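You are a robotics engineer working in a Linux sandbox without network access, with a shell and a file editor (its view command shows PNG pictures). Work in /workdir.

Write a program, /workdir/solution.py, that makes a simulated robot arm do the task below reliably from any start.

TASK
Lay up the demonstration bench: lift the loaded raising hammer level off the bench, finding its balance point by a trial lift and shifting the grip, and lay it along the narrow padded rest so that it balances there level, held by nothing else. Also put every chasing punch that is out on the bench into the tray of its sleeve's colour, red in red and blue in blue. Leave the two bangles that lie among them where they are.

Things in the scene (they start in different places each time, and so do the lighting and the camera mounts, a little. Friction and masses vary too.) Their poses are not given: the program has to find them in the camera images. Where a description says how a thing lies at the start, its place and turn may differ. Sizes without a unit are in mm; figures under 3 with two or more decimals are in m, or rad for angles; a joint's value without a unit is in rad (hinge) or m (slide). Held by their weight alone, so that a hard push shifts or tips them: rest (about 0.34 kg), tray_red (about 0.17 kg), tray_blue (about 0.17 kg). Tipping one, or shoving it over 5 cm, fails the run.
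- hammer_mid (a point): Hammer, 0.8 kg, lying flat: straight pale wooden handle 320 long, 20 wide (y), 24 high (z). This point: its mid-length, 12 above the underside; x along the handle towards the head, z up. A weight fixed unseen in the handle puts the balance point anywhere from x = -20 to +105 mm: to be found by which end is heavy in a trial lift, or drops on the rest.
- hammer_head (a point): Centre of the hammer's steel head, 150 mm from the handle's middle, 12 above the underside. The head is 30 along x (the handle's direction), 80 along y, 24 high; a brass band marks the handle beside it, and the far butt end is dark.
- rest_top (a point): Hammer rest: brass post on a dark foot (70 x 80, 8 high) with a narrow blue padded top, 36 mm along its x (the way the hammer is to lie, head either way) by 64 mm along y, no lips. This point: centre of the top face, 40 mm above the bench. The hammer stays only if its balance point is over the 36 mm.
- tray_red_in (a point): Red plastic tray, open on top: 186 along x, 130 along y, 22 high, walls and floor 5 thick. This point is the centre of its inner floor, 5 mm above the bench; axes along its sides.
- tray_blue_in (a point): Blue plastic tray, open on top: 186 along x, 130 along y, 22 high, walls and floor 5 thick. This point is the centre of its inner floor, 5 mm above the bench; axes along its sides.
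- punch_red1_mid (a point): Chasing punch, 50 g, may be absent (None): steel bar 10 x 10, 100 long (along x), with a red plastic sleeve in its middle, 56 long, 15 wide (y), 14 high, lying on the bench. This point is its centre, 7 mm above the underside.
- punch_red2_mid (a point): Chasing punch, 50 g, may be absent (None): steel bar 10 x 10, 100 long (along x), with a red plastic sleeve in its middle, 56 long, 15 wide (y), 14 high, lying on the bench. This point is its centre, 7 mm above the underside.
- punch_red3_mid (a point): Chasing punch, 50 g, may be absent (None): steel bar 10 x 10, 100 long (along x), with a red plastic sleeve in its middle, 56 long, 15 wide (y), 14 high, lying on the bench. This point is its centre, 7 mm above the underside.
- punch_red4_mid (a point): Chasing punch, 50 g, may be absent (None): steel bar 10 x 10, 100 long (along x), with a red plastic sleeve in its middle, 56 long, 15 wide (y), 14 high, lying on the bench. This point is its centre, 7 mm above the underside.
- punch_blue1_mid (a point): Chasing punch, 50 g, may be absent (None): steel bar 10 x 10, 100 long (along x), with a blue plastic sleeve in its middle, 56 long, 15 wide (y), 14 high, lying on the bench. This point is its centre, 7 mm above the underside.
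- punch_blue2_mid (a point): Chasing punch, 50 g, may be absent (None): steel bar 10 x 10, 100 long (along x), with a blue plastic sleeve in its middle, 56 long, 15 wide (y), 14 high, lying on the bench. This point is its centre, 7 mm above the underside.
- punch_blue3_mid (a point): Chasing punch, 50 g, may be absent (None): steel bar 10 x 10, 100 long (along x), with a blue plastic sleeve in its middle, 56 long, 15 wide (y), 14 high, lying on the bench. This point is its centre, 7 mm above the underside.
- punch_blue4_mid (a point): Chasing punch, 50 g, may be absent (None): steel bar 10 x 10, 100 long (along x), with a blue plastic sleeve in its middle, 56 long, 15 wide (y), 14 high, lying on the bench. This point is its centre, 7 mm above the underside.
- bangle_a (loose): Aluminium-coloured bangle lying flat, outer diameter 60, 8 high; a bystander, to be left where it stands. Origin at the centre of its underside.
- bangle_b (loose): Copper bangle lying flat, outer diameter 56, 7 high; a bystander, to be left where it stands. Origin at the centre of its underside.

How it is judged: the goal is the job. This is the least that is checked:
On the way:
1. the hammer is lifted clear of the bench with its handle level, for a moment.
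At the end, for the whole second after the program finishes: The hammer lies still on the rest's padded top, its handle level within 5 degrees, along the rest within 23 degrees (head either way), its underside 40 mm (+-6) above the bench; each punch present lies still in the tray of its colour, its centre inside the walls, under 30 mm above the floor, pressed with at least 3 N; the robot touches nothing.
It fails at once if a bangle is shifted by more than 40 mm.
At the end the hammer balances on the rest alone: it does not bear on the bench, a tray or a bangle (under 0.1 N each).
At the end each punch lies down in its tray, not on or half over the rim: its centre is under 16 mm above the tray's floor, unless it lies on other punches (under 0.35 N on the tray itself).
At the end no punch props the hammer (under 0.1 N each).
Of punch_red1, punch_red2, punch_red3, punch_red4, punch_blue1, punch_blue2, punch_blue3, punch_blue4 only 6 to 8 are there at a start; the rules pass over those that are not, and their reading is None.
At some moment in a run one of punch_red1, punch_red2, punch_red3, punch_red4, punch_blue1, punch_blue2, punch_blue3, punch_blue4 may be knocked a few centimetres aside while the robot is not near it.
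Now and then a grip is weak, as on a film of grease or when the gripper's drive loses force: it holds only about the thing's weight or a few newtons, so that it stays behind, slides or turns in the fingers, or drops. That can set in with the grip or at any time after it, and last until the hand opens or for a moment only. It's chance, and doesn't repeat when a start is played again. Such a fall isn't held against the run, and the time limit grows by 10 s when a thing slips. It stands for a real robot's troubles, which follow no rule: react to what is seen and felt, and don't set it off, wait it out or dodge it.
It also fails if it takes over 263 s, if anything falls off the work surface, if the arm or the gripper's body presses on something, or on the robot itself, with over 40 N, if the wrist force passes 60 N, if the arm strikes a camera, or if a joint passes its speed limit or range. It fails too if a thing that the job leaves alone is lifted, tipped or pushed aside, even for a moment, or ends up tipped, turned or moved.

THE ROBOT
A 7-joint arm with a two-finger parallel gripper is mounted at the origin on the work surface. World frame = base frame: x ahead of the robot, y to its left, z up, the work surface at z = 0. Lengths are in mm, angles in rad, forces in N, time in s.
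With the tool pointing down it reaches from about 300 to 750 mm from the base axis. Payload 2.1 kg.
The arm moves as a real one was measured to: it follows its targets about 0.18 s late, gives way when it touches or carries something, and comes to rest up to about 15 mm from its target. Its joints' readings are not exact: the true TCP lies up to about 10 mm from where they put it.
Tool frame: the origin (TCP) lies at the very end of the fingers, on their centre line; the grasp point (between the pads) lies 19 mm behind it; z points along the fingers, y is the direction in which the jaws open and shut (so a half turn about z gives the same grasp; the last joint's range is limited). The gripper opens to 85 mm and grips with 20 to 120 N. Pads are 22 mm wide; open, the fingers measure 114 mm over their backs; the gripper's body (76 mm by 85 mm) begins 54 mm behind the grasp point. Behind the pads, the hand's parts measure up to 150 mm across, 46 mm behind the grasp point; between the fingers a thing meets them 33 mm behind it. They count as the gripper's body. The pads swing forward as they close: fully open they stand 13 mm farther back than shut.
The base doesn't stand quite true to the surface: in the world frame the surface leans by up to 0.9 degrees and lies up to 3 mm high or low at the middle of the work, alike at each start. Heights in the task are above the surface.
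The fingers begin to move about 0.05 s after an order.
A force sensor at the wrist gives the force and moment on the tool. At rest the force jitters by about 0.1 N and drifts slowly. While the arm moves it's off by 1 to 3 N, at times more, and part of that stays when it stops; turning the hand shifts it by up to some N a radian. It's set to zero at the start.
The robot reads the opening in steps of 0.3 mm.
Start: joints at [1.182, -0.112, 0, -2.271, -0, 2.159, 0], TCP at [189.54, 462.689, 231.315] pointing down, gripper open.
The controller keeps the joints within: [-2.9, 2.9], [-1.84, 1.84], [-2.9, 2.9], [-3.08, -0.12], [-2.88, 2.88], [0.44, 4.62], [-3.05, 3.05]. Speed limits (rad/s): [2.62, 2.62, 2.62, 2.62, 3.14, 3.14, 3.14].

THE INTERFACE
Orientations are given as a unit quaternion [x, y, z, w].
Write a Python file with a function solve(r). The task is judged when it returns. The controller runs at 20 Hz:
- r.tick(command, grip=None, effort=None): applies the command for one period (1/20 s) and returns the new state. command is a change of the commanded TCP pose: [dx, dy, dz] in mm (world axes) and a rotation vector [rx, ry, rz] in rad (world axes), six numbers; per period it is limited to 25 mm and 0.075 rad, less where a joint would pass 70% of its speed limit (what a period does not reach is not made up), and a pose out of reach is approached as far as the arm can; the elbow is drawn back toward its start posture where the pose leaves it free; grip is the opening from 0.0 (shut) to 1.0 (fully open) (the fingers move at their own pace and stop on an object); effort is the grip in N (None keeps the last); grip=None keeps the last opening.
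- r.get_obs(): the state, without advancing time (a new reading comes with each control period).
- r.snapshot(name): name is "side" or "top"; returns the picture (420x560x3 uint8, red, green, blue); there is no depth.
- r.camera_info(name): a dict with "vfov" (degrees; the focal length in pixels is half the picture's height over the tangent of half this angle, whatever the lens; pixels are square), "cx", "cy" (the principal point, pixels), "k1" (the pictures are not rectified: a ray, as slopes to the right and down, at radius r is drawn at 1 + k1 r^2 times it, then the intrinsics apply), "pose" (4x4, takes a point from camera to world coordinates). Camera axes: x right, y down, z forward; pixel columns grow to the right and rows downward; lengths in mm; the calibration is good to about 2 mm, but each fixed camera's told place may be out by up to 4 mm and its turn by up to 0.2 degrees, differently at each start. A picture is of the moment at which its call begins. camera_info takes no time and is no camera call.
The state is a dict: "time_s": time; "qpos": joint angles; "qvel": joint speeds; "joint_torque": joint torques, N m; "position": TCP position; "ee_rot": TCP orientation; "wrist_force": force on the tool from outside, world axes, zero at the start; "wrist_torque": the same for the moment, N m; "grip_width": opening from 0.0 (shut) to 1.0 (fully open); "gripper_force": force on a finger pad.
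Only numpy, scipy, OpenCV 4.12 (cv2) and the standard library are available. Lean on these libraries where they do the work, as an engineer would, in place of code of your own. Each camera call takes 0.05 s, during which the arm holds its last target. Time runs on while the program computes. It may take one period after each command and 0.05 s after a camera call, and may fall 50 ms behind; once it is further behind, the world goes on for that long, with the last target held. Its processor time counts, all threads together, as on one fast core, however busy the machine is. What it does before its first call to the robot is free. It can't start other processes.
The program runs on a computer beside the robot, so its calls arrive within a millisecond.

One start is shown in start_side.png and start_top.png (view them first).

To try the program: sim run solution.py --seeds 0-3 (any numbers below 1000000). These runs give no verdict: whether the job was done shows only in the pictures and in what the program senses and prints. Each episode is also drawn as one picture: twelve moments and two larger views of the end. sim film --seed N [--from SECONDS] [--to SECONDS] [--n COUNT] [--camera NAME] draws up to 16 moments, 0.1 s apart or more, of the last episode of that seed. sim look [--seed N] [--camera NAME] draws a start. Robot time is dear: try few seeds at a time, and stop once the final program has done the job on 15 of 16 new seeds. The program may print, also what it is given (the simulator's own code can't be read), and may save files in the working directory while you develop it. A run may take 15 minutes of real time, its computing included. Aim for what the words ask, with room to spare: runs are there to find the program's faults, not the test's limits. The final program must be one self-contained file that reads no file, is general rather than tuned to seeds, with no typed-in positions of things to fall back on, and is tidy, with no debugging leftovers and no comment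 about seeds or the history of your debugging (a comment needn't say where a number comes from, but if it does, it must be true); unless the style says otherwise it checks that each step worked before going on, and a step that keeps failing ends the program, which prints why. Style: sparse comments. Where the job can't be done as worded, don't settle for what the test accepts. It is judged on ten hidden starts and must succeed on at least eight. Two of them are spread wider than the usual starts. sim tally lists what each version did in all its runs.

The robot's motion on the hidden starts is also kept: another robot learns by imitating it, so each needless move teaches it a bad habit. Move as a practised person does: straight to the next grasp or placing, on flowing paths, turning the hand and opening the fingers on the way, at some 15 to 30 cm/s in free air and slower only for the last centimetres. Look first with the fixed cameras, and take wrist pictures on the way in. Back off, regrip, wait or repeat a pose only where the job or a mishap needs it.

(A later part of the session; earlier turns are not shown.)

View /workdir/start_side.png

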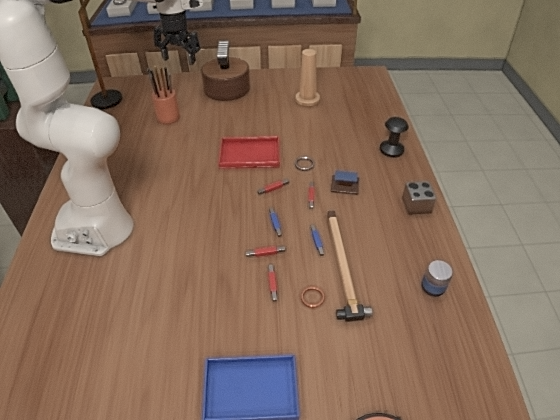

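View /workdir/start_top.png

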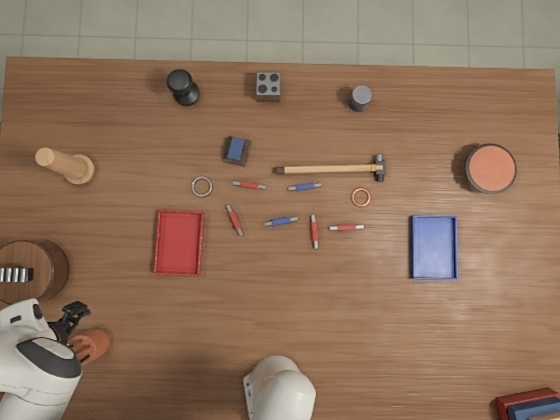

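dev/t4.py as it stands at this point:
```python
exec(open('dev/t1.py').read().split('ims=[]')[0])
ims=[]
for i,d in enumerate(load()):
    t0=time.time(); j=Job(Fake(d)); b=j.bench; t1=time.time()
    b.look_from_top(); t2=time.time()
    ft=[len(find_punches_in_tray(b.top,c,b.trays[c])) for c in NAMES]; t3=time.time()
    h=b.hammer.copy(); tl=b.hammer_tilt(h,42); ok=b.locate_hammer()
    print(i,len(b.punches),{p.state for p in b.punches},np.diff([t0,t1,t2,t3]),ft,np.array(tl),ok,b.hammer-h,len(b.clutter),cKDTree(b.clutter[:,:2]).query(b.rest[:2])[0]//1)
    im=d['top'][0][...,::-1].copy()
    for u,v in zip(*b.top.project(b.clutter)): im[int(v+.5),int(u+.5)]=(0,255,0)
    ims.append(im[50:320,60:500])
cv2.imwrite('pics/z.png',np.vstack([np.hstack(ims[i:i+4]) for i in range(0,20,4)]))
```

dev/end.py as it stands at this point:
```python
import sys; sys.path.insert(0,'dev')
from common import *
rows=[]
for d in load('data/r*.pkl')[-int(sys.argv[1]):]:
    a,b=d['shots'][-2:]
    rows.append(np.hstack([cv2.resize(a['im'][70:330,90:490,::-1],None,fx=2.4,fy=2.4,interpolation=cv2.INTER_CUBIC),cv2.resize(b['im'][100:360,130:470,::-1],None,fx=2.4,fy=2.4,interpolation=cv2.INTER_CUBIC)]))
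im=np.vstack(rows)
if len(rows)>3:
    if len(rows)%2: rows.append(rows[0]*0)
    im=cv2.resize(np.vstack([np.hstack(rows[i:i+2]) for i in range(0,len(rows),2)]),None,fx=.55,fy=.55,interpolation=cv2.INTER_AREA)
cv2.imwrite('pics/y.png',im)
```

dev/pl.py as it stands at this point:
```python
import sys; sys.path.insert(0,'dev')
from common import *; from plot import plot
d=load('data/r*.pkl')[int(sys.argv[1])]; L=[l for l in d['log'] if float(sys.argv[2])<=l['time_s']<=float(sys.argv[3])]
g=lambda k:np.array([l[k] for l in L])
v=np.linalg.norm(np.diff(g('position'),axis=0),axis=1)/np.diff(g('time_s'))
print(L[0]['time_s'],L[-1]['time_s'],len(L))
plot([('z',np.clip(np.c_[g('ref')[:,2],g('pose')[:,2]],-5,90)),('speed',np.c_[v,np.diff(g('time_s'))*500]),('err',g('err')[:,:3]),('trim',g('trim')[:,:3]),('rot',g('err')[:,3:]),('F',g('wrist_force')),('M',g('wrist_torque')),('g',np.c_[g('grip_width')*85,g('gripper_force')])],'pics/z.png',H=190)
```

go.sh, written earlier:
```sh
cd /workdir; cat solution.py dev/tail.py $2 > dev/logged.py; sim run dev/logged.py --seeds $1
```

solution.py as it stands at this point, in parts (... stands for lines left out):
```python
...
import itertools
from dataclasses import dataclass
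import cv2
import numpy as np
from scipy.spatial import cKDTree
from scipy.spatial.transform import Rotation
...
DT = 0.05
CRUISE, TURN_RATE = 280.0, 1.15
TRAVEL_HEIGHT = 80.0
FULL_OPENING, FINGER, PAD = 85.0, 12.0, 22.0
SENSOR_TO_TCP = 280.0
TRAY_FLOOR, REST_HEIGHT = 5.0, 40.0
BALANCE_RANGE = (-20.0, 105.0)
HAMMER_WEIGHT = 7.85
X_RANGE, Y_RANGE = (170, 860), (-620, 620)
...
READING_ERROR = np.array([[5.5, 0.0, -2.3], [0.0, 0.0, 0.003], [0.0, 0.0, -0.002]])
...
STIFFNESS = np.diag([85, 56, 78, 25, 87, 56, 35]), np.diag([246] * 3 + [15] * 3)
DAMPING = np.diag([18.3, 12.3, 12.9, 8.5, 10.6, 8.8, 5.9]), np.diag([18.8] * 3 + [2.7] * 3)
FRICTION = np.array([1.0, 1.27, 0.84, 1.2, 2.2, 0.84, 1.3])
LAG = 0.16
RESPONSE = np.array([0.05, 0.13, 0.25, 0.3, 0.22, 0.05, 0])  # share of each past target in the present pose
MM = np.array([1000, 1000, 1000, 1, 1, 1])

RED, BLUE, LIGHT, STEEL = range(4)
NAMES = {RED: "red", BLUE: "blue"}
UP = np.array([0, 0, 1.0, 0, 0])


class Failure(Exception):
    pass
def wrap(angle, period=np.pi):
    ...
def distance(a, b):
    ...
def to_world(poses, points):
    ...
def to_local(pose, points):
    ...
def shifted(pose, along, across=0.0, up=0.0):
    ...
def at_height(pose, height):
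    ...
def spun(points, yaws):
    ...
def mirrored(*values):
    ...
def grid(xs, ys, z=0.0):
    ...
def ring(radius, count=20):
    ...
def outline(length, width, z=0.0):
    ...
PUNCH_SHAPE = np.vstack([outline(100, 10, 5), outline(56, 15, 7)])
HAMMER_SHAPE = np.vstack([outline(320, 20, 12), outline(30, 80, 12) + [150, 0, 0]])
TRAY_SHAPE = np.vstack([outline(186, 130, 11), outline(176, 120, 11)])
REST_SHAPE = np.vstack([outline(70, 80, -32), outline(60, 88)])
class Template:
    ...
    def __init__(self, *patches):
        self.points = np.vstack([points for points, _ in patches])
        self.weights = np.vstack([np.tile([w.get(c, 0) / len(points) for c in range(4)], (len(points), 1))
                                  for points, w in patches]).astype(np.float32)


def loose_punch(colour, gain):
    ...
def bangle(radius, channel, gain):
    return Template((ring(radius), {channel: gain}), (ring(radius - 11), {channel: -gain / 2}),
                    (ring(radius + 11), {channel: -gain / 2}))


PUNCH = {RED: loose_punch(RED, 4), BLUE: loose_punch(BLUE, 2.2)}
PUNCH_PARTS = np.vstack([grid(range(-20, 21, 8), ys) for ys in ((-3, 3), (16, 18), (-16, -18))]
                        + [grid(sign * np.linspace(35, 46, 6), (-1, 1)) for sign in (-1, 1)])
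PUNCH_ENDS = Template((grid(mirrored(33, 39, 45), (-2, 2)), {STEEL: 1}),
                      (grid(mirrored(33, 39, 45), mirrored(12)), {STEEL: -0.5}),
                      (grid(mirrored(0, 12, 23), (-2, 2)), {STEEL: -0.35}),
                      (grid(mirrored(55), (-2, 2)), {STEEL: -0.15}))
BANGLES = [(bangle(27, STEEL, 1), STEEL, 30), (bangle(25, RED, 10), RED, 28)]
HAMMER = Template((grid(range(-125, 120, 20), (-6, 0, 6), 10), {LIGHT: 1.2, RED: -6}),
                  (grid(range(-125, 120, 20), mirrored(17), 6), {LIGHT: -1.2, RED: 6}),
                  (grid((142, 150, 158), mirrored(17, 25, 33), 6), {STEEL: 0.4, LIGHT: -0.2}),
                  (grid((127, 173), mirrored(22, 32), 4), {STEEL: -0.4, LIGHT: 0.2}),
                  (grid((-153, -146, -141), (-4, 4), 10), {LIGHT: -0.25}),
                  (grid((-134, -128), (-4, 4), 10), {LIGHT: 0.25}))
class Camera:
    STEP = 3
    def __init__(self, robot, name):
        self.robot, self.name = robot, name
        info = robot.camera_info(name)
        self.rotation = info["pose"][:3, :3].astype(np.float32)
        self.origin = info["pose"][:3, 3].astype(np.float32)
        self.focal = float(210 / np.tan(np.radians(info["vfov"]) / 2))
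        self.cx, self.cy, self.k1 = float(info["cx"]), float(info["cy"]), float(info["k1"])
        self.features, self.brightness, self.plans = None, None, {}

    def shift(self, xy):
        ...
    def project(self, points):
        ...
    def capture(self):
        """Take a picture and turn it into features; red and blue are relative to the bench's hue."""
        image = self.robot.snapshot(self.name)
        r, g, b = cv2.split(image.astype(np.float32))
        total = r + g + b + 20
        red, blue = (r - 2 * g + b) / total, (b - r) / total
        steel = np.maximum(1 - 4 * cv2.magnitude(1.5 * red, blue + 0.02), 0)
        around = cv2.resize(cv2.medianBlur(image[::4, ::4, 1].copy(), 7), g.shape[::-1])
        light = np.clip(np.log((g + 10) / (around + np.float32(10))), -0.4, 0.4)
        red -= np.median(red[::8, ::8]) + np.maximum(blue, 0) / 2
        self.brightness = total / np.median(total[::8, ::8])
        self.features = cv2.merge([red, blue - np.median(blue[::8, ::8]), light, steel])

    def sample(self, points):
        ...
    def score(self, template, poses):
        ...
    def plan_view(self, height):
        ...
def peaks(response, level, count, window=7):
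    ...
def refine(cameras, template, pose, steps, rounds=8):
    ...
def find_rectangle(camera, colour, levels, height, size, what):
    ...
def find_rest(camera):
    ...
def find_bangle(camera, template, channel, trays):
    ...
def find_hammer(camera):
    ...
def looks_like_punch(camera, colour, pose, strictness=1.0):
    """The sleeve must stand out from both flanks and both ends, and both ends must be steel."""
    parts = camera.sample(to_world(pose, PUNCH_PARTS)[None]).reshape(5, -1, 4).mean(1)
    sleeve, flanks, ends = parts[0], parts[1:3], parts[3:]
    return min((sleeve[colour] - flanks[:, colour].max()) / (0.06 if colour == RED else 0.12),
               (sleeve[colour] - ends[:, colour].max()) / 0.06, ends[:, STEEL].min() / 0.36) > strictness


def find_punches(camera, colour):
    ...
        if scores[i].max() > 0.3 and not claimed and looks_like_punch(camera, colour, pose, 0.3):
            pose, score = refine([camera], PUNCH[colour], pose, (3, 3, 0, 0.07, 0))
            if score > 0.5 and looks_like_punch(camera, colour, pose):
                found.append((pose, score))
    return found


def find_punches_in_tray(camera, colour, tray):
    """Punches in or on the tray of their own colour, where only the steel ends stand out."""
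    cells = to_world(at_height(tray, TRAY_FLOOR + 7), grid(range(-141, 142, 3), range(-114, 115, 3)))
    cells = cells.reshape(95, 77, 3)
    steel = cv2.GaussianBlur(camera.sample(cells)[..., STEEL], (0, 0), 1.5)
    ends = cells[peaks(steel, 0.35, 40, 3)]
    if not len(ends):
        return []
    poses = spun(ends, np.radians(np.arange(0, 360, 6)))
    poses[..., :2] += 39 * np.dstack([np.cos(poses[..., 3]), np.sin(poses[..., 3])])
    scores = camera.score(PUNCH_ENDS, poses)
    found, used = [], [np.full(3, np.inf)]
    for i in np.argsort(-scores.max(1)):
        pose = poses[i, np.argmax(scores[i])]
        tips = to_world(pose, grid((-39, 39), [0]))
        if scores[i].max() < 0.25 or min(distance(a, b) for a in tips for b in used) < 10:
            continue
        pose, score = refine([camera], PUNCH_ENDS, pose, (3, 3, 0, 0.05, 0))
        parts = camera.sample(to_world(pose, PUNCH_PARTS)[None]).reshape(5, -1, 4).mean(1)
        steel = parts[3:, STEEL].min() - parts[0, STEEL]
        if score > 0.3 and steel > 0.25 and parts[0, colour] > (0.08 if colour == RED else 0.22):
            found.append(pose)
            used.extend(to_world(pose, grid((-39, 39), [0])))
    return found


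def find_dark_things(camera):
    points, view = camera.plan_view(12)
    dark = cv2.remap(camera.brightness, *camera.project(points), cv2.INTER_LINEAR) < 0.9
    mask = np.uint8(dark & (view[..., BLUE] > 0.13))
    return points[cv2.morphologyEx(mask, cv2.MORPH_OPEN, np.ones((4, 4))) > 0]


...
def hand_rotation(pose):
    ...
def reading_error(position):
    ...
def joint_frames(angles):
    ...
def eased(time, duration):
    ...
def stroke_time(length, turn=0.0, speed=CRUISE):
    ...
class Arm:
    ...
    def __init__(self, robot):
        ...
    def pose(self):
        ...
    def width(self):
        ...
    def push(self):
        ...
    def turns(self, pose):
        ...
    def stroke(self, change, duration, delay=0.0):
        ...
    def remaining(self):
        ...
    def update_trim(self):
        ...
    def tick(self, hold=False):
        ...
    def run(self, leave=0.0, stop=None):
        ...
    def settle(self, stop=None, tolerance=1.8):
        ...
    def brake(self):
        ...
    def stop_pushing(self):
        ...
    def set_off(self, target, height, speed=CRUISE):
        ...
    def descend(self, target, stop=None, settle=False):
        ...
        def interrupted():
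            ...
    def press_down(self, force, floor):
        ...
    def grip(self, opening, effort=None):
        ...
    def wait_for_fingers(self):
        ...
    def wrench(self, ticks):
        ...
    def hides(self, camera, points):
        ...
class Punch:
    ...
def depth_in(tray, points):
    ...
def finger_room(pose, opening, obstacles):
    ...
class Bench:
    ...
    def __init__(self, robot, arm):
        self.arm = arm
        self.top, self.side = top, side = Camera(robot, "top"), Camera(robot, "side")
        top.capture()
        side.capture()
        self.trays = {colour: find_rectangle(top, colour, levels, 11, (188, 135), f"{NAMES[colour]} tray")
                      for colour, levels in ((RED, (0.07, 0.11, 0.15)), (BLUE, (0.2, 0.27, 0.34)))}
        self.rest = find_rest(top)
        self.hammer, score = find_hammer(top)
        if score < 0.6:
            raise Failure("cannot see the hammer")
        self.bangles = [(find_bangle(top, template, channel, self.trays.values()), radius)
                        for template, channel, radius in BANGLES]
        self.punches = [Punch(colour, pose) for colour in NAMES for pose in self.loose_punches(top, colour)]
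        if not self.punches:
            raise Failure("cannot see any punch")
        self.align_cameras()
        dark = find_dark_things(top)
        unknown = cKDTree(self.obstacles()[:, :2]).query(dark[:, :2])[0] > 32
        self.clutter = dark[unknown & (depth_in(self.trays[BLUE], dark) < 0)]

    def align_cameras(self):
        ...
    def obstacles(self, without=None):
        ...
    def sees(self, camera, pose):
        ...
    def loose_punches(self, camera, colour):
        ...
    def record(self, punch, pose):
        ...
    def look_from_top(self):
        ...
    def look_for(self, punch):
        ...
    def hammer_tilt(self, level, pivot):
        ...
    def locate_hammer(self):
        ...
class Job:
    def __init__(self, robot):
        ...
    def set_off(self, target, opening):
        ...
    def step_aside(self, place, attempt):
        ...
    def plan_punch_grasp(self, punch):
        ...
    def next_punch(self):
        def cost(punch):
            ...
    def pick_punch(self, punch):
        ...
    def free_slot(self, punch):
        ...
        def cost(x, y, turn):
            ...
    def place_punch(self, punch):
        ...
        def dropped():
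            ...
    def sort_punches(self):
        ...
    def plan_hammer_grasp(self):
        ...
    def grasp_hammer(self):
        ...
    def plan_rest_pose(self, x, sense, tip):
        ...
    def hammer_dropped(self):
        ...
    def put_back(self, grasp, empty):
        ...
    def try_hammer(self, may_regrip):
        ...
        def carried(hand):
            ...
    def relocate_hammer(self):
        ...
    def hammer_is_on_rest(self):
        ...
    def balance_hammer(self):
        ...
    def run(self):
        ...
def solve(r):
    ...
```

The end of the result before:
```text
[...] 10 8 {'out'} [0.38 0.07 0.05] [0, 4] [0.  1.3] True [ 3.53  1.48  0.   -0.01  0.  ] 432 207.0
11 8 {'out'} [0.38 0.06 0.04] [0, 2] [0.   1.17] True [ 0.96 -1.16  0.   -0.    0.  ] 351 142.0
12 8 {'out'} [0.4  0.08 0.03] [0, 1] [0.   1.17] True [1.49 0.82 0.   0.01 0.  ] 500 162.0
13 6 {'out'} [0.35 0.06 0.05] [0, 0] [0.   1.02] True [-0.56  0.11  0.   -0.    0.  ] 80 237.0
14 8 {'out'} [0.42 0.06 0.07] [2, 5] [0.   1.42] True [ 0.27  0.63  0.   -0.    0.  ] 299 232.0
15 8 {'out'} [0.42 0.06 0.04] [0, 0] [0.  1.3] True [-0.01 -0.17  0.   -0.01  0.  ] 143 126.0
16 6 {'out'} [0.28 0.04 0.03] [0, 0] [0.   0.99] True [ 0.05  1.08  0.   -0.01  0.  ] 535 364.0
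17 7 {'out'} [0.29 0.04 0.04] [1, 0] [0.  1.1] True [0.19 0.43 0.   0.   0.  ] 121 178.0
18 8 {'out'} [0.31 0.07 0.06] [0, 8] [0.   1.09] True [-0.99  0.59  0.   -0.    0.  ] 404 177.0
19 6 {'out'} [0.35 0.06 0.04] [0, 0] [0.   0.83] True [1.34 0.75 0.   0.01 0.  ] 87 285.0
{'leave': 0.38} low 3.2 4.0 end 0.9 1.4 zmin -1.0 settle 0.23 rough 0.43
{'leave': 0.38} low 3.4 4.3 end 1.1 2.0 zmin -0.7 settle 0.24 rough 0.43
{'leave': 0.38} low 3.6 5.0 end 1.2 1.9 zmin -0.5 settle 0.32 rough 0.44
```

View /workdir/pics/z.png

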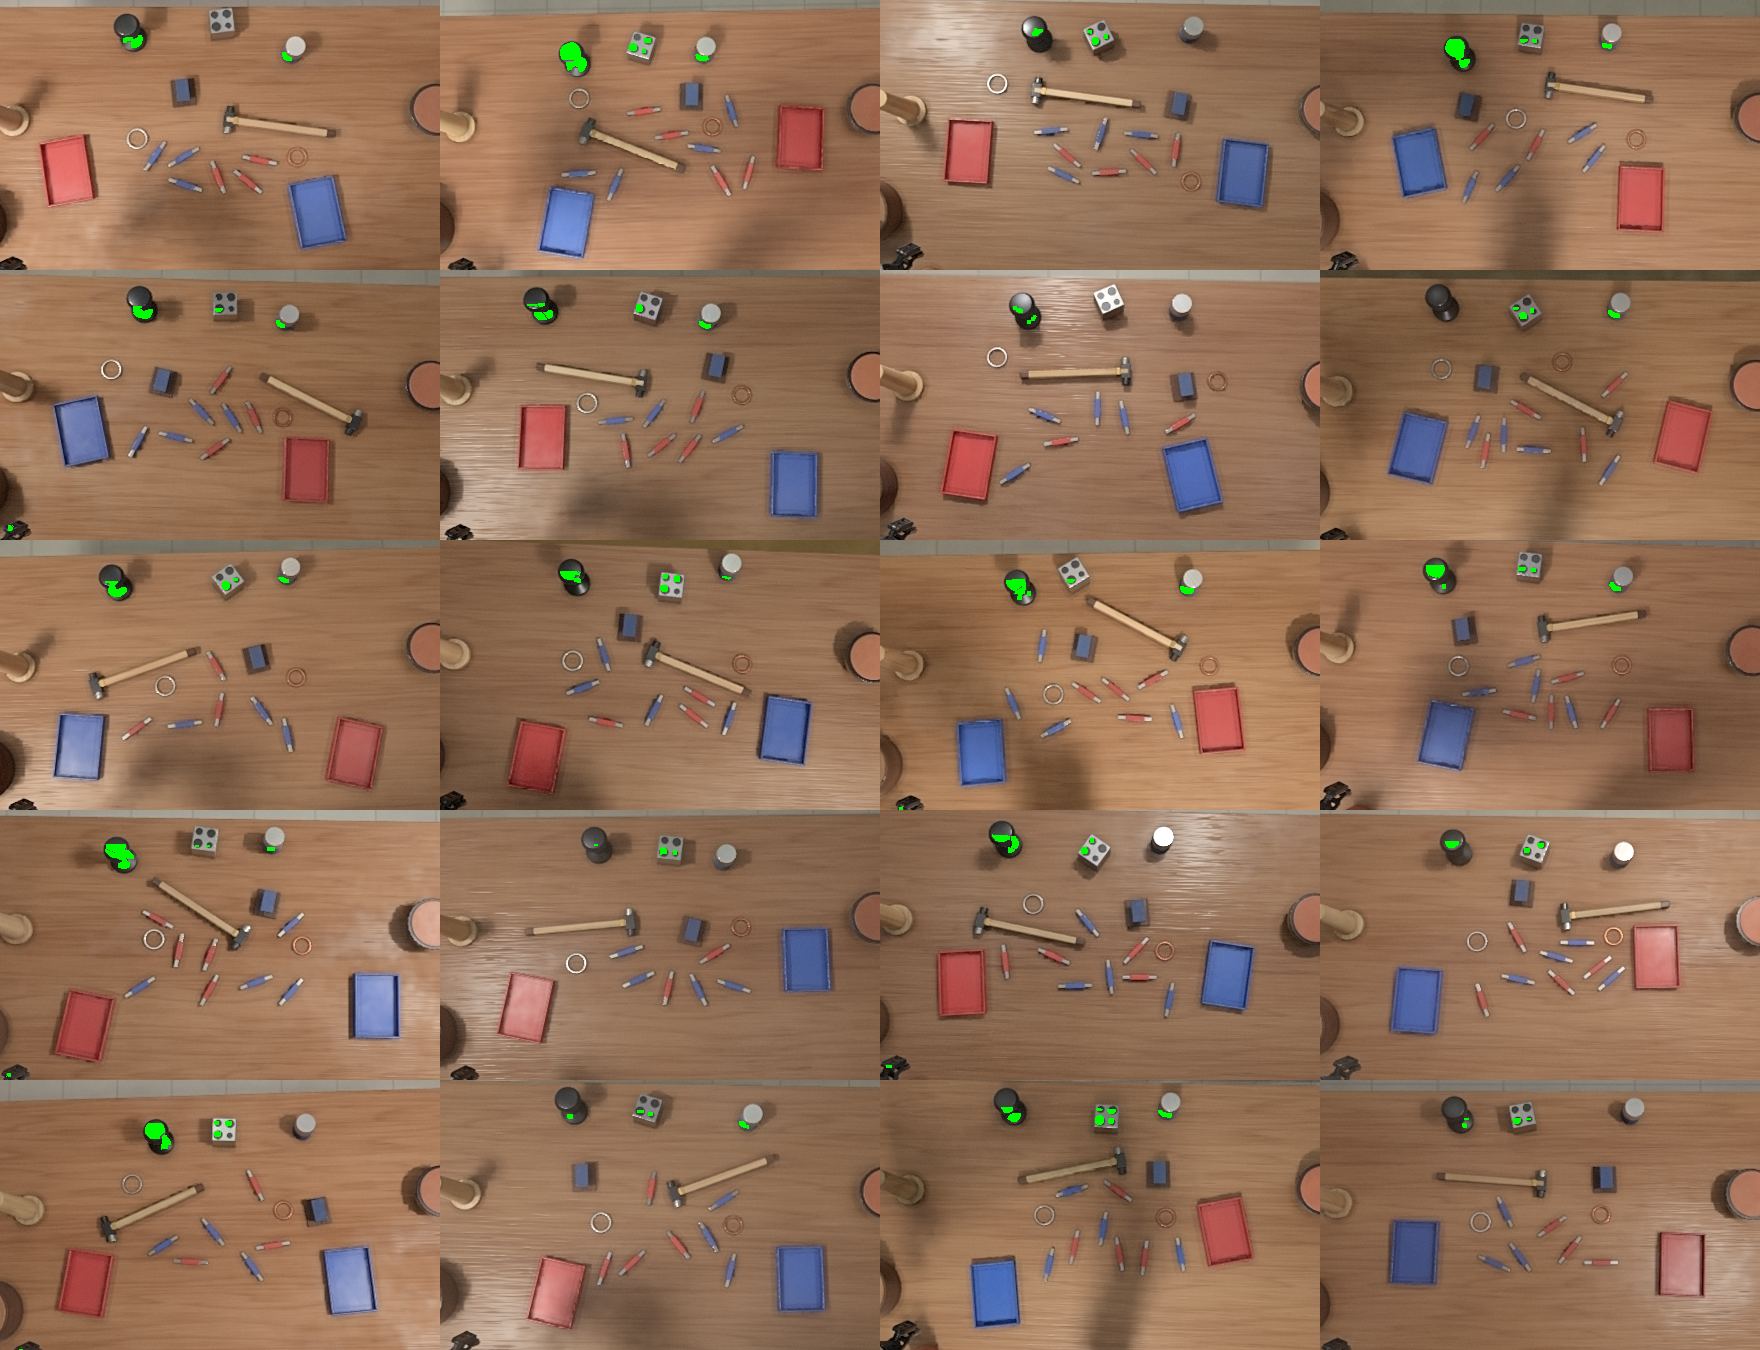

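```bash
cd /workdir; python3 - <<'E'
s=open('solution.py').read()
def rep(a,b):
    global s
    assert a in s,a
    s=s.replace(a,b)
rep("RED, BLUE, LIGHT, STEEL = range(4)","CHANNELS = RED, BLUE, LIGHT, STEEL, NEW_STEEL = range(5)")
rep("for c in range(4)]","for c in CHANNELS]")
rep("reshape(5, -1, 4)","reshape(5, -1, len(CHANNELS))")
rep("self.features, self.brightness, self.plans = None, None, {}","self.features = self.brightness = self.first_steel = None\n        self.plans = {}")
rep("        self.features = cv2.merge([red, blue - np.median(blue[::8, ::8]), light, steel])","""        if self.first_steel is None:
            self.first_steel = steel
        new_steel = np.maximum(steel - self.first_steel, 0)
        self.features = cv2.merge([red, blue - np.median(blue[::8, ::8]), light, steel, new_steel])""")
a=s.index('PUNCH_ENDS = '); b=s.index('BANGLES = ')
s=s[:a]+s[a:b].replace('STEEL','NEW_STEEL')+s[b:]
a=s.index('def find_punches_in_tray'); b=s.index('def find_dark_things')
s=s[:a]+s[a:b].replace('STEEL','NEW_STEEL')+s[b:]
rep('''    dark = cv2.remap(camera.brightness, *camera.project(points), cv2.INTER_LINEAR) < 0.9
    mask = np.uint8(dark & (view[..., BLUE] > 0.13))
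    return points[cv2.morphologyEx(mask, cv2.MORPH_OPEN, np.ones((4, 4))) > 0]
''','''    brightness = cv2.remap(camera.brightness, *camera.project(points), cv2.INTER_LINEAR)
    not_wood = (view[..., BLUE] > 0.12) | (brightness < 0.45)
    cores = cv2.erode(np.uint8(not_wood & (brightness < 0.9)), np.ones((3, 3)))
    return points[not_wood & (cv2.dilate(cores, np.ones((13, 13))) > 0)]
''')
rep("self.clutter = dark[unknown & (depth_in(self.trays[BLUE], dark) < 0)]","self.clutter = dark[unknown & np.all([depth_in(tray, dark) < 0 for tray in self.trays.values()], 0)]")
rep("[0] > 32","[0] > 36")
open('solution.py','w').write(s)
E
OMP_NUM_THREADS=1 python3 dev/t4.py | cut -c1-50 | head -3; sh dev/go.sh 1-2;  python3 dev/end.py 2; cp pics/z.png pics/x.png; python3 dev/pl.py -1 0 25
```

View /workdir/pics/x.png

View /workdir/pics/y.png

View /workdir/pics/z.png

```text
0 6 {'out'} [0.68 0.04 0.01] [0, 0] [0.   1.29] Tr
1 8 {'out'} [0.41 0.04 0.01] [0, 0] [0.   1.44] Tr
2 8 {'out'} [0.34 0.04 0.01] [0, 0] [0.   1.21] Tr
seed 1: ran (71.24 s, 0.24 s of it while the program computed)
  peaks (forces smoothed over 0.04 s; joint_speed as a share of its limit): {'wrist_N': 13.36, 'joint_speed': 0.48}
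  printed:
    [44.4] a red punch slipped from the fingers
    [61.6] trial lift at 42 mm: 8.2 N, tilt 0.00 (0.94), balance point +40 mm away
    [65.6] trial lift at 83 mm: 8.6 N, tilt 0.00 (1.07), balance point -4 mm away
    [69.7] on the rest: tilt 0.00 (1.39)
    [(0, 'stowed', 1), (0, 'placed', 1), (0, 'placed', 2), (0, 'placed', 1), (1, 'stowed', 1), (1, 'stowed', 1), (1, 'stowed', 1), (1, 'stowed', 1)] balance 79.10819989393202
seed 2: ran (61.51 s, 0.46 s of it while the program computed)
  peaks (forces smoothed over 0.04 s; joint_speed as a share of its limit): {'wrist_N': 13.17, 'joint_speed': 0.56}
  printed:
    [50.6] trial lift at 42 mm: 7.8 N, tilt 0.00 (0.60), balance point +36 mm away
    [54.5] trial lift at 78 mm: 8.2 N, tilt 0.00 (0.53), balance point -2 mm away
    [59.9] on the rest: tilt 0.00 (0.89)
    [(0, 'stowed', 1), (0, 'stowed', 1), (0, 'stowed', 1), (1, 'stowed', 1), (1, 'stowed', 1), (1, 'stowed', 1), (1, 'stowed', 1)] balance 76.00138875176145
seed 1 drawn, picture: /workdir/pics/film_25_1.png
seed 2 drawn, picture: /workdir/pics/film_25_2.png
2 run
0.325 24.975 483
```

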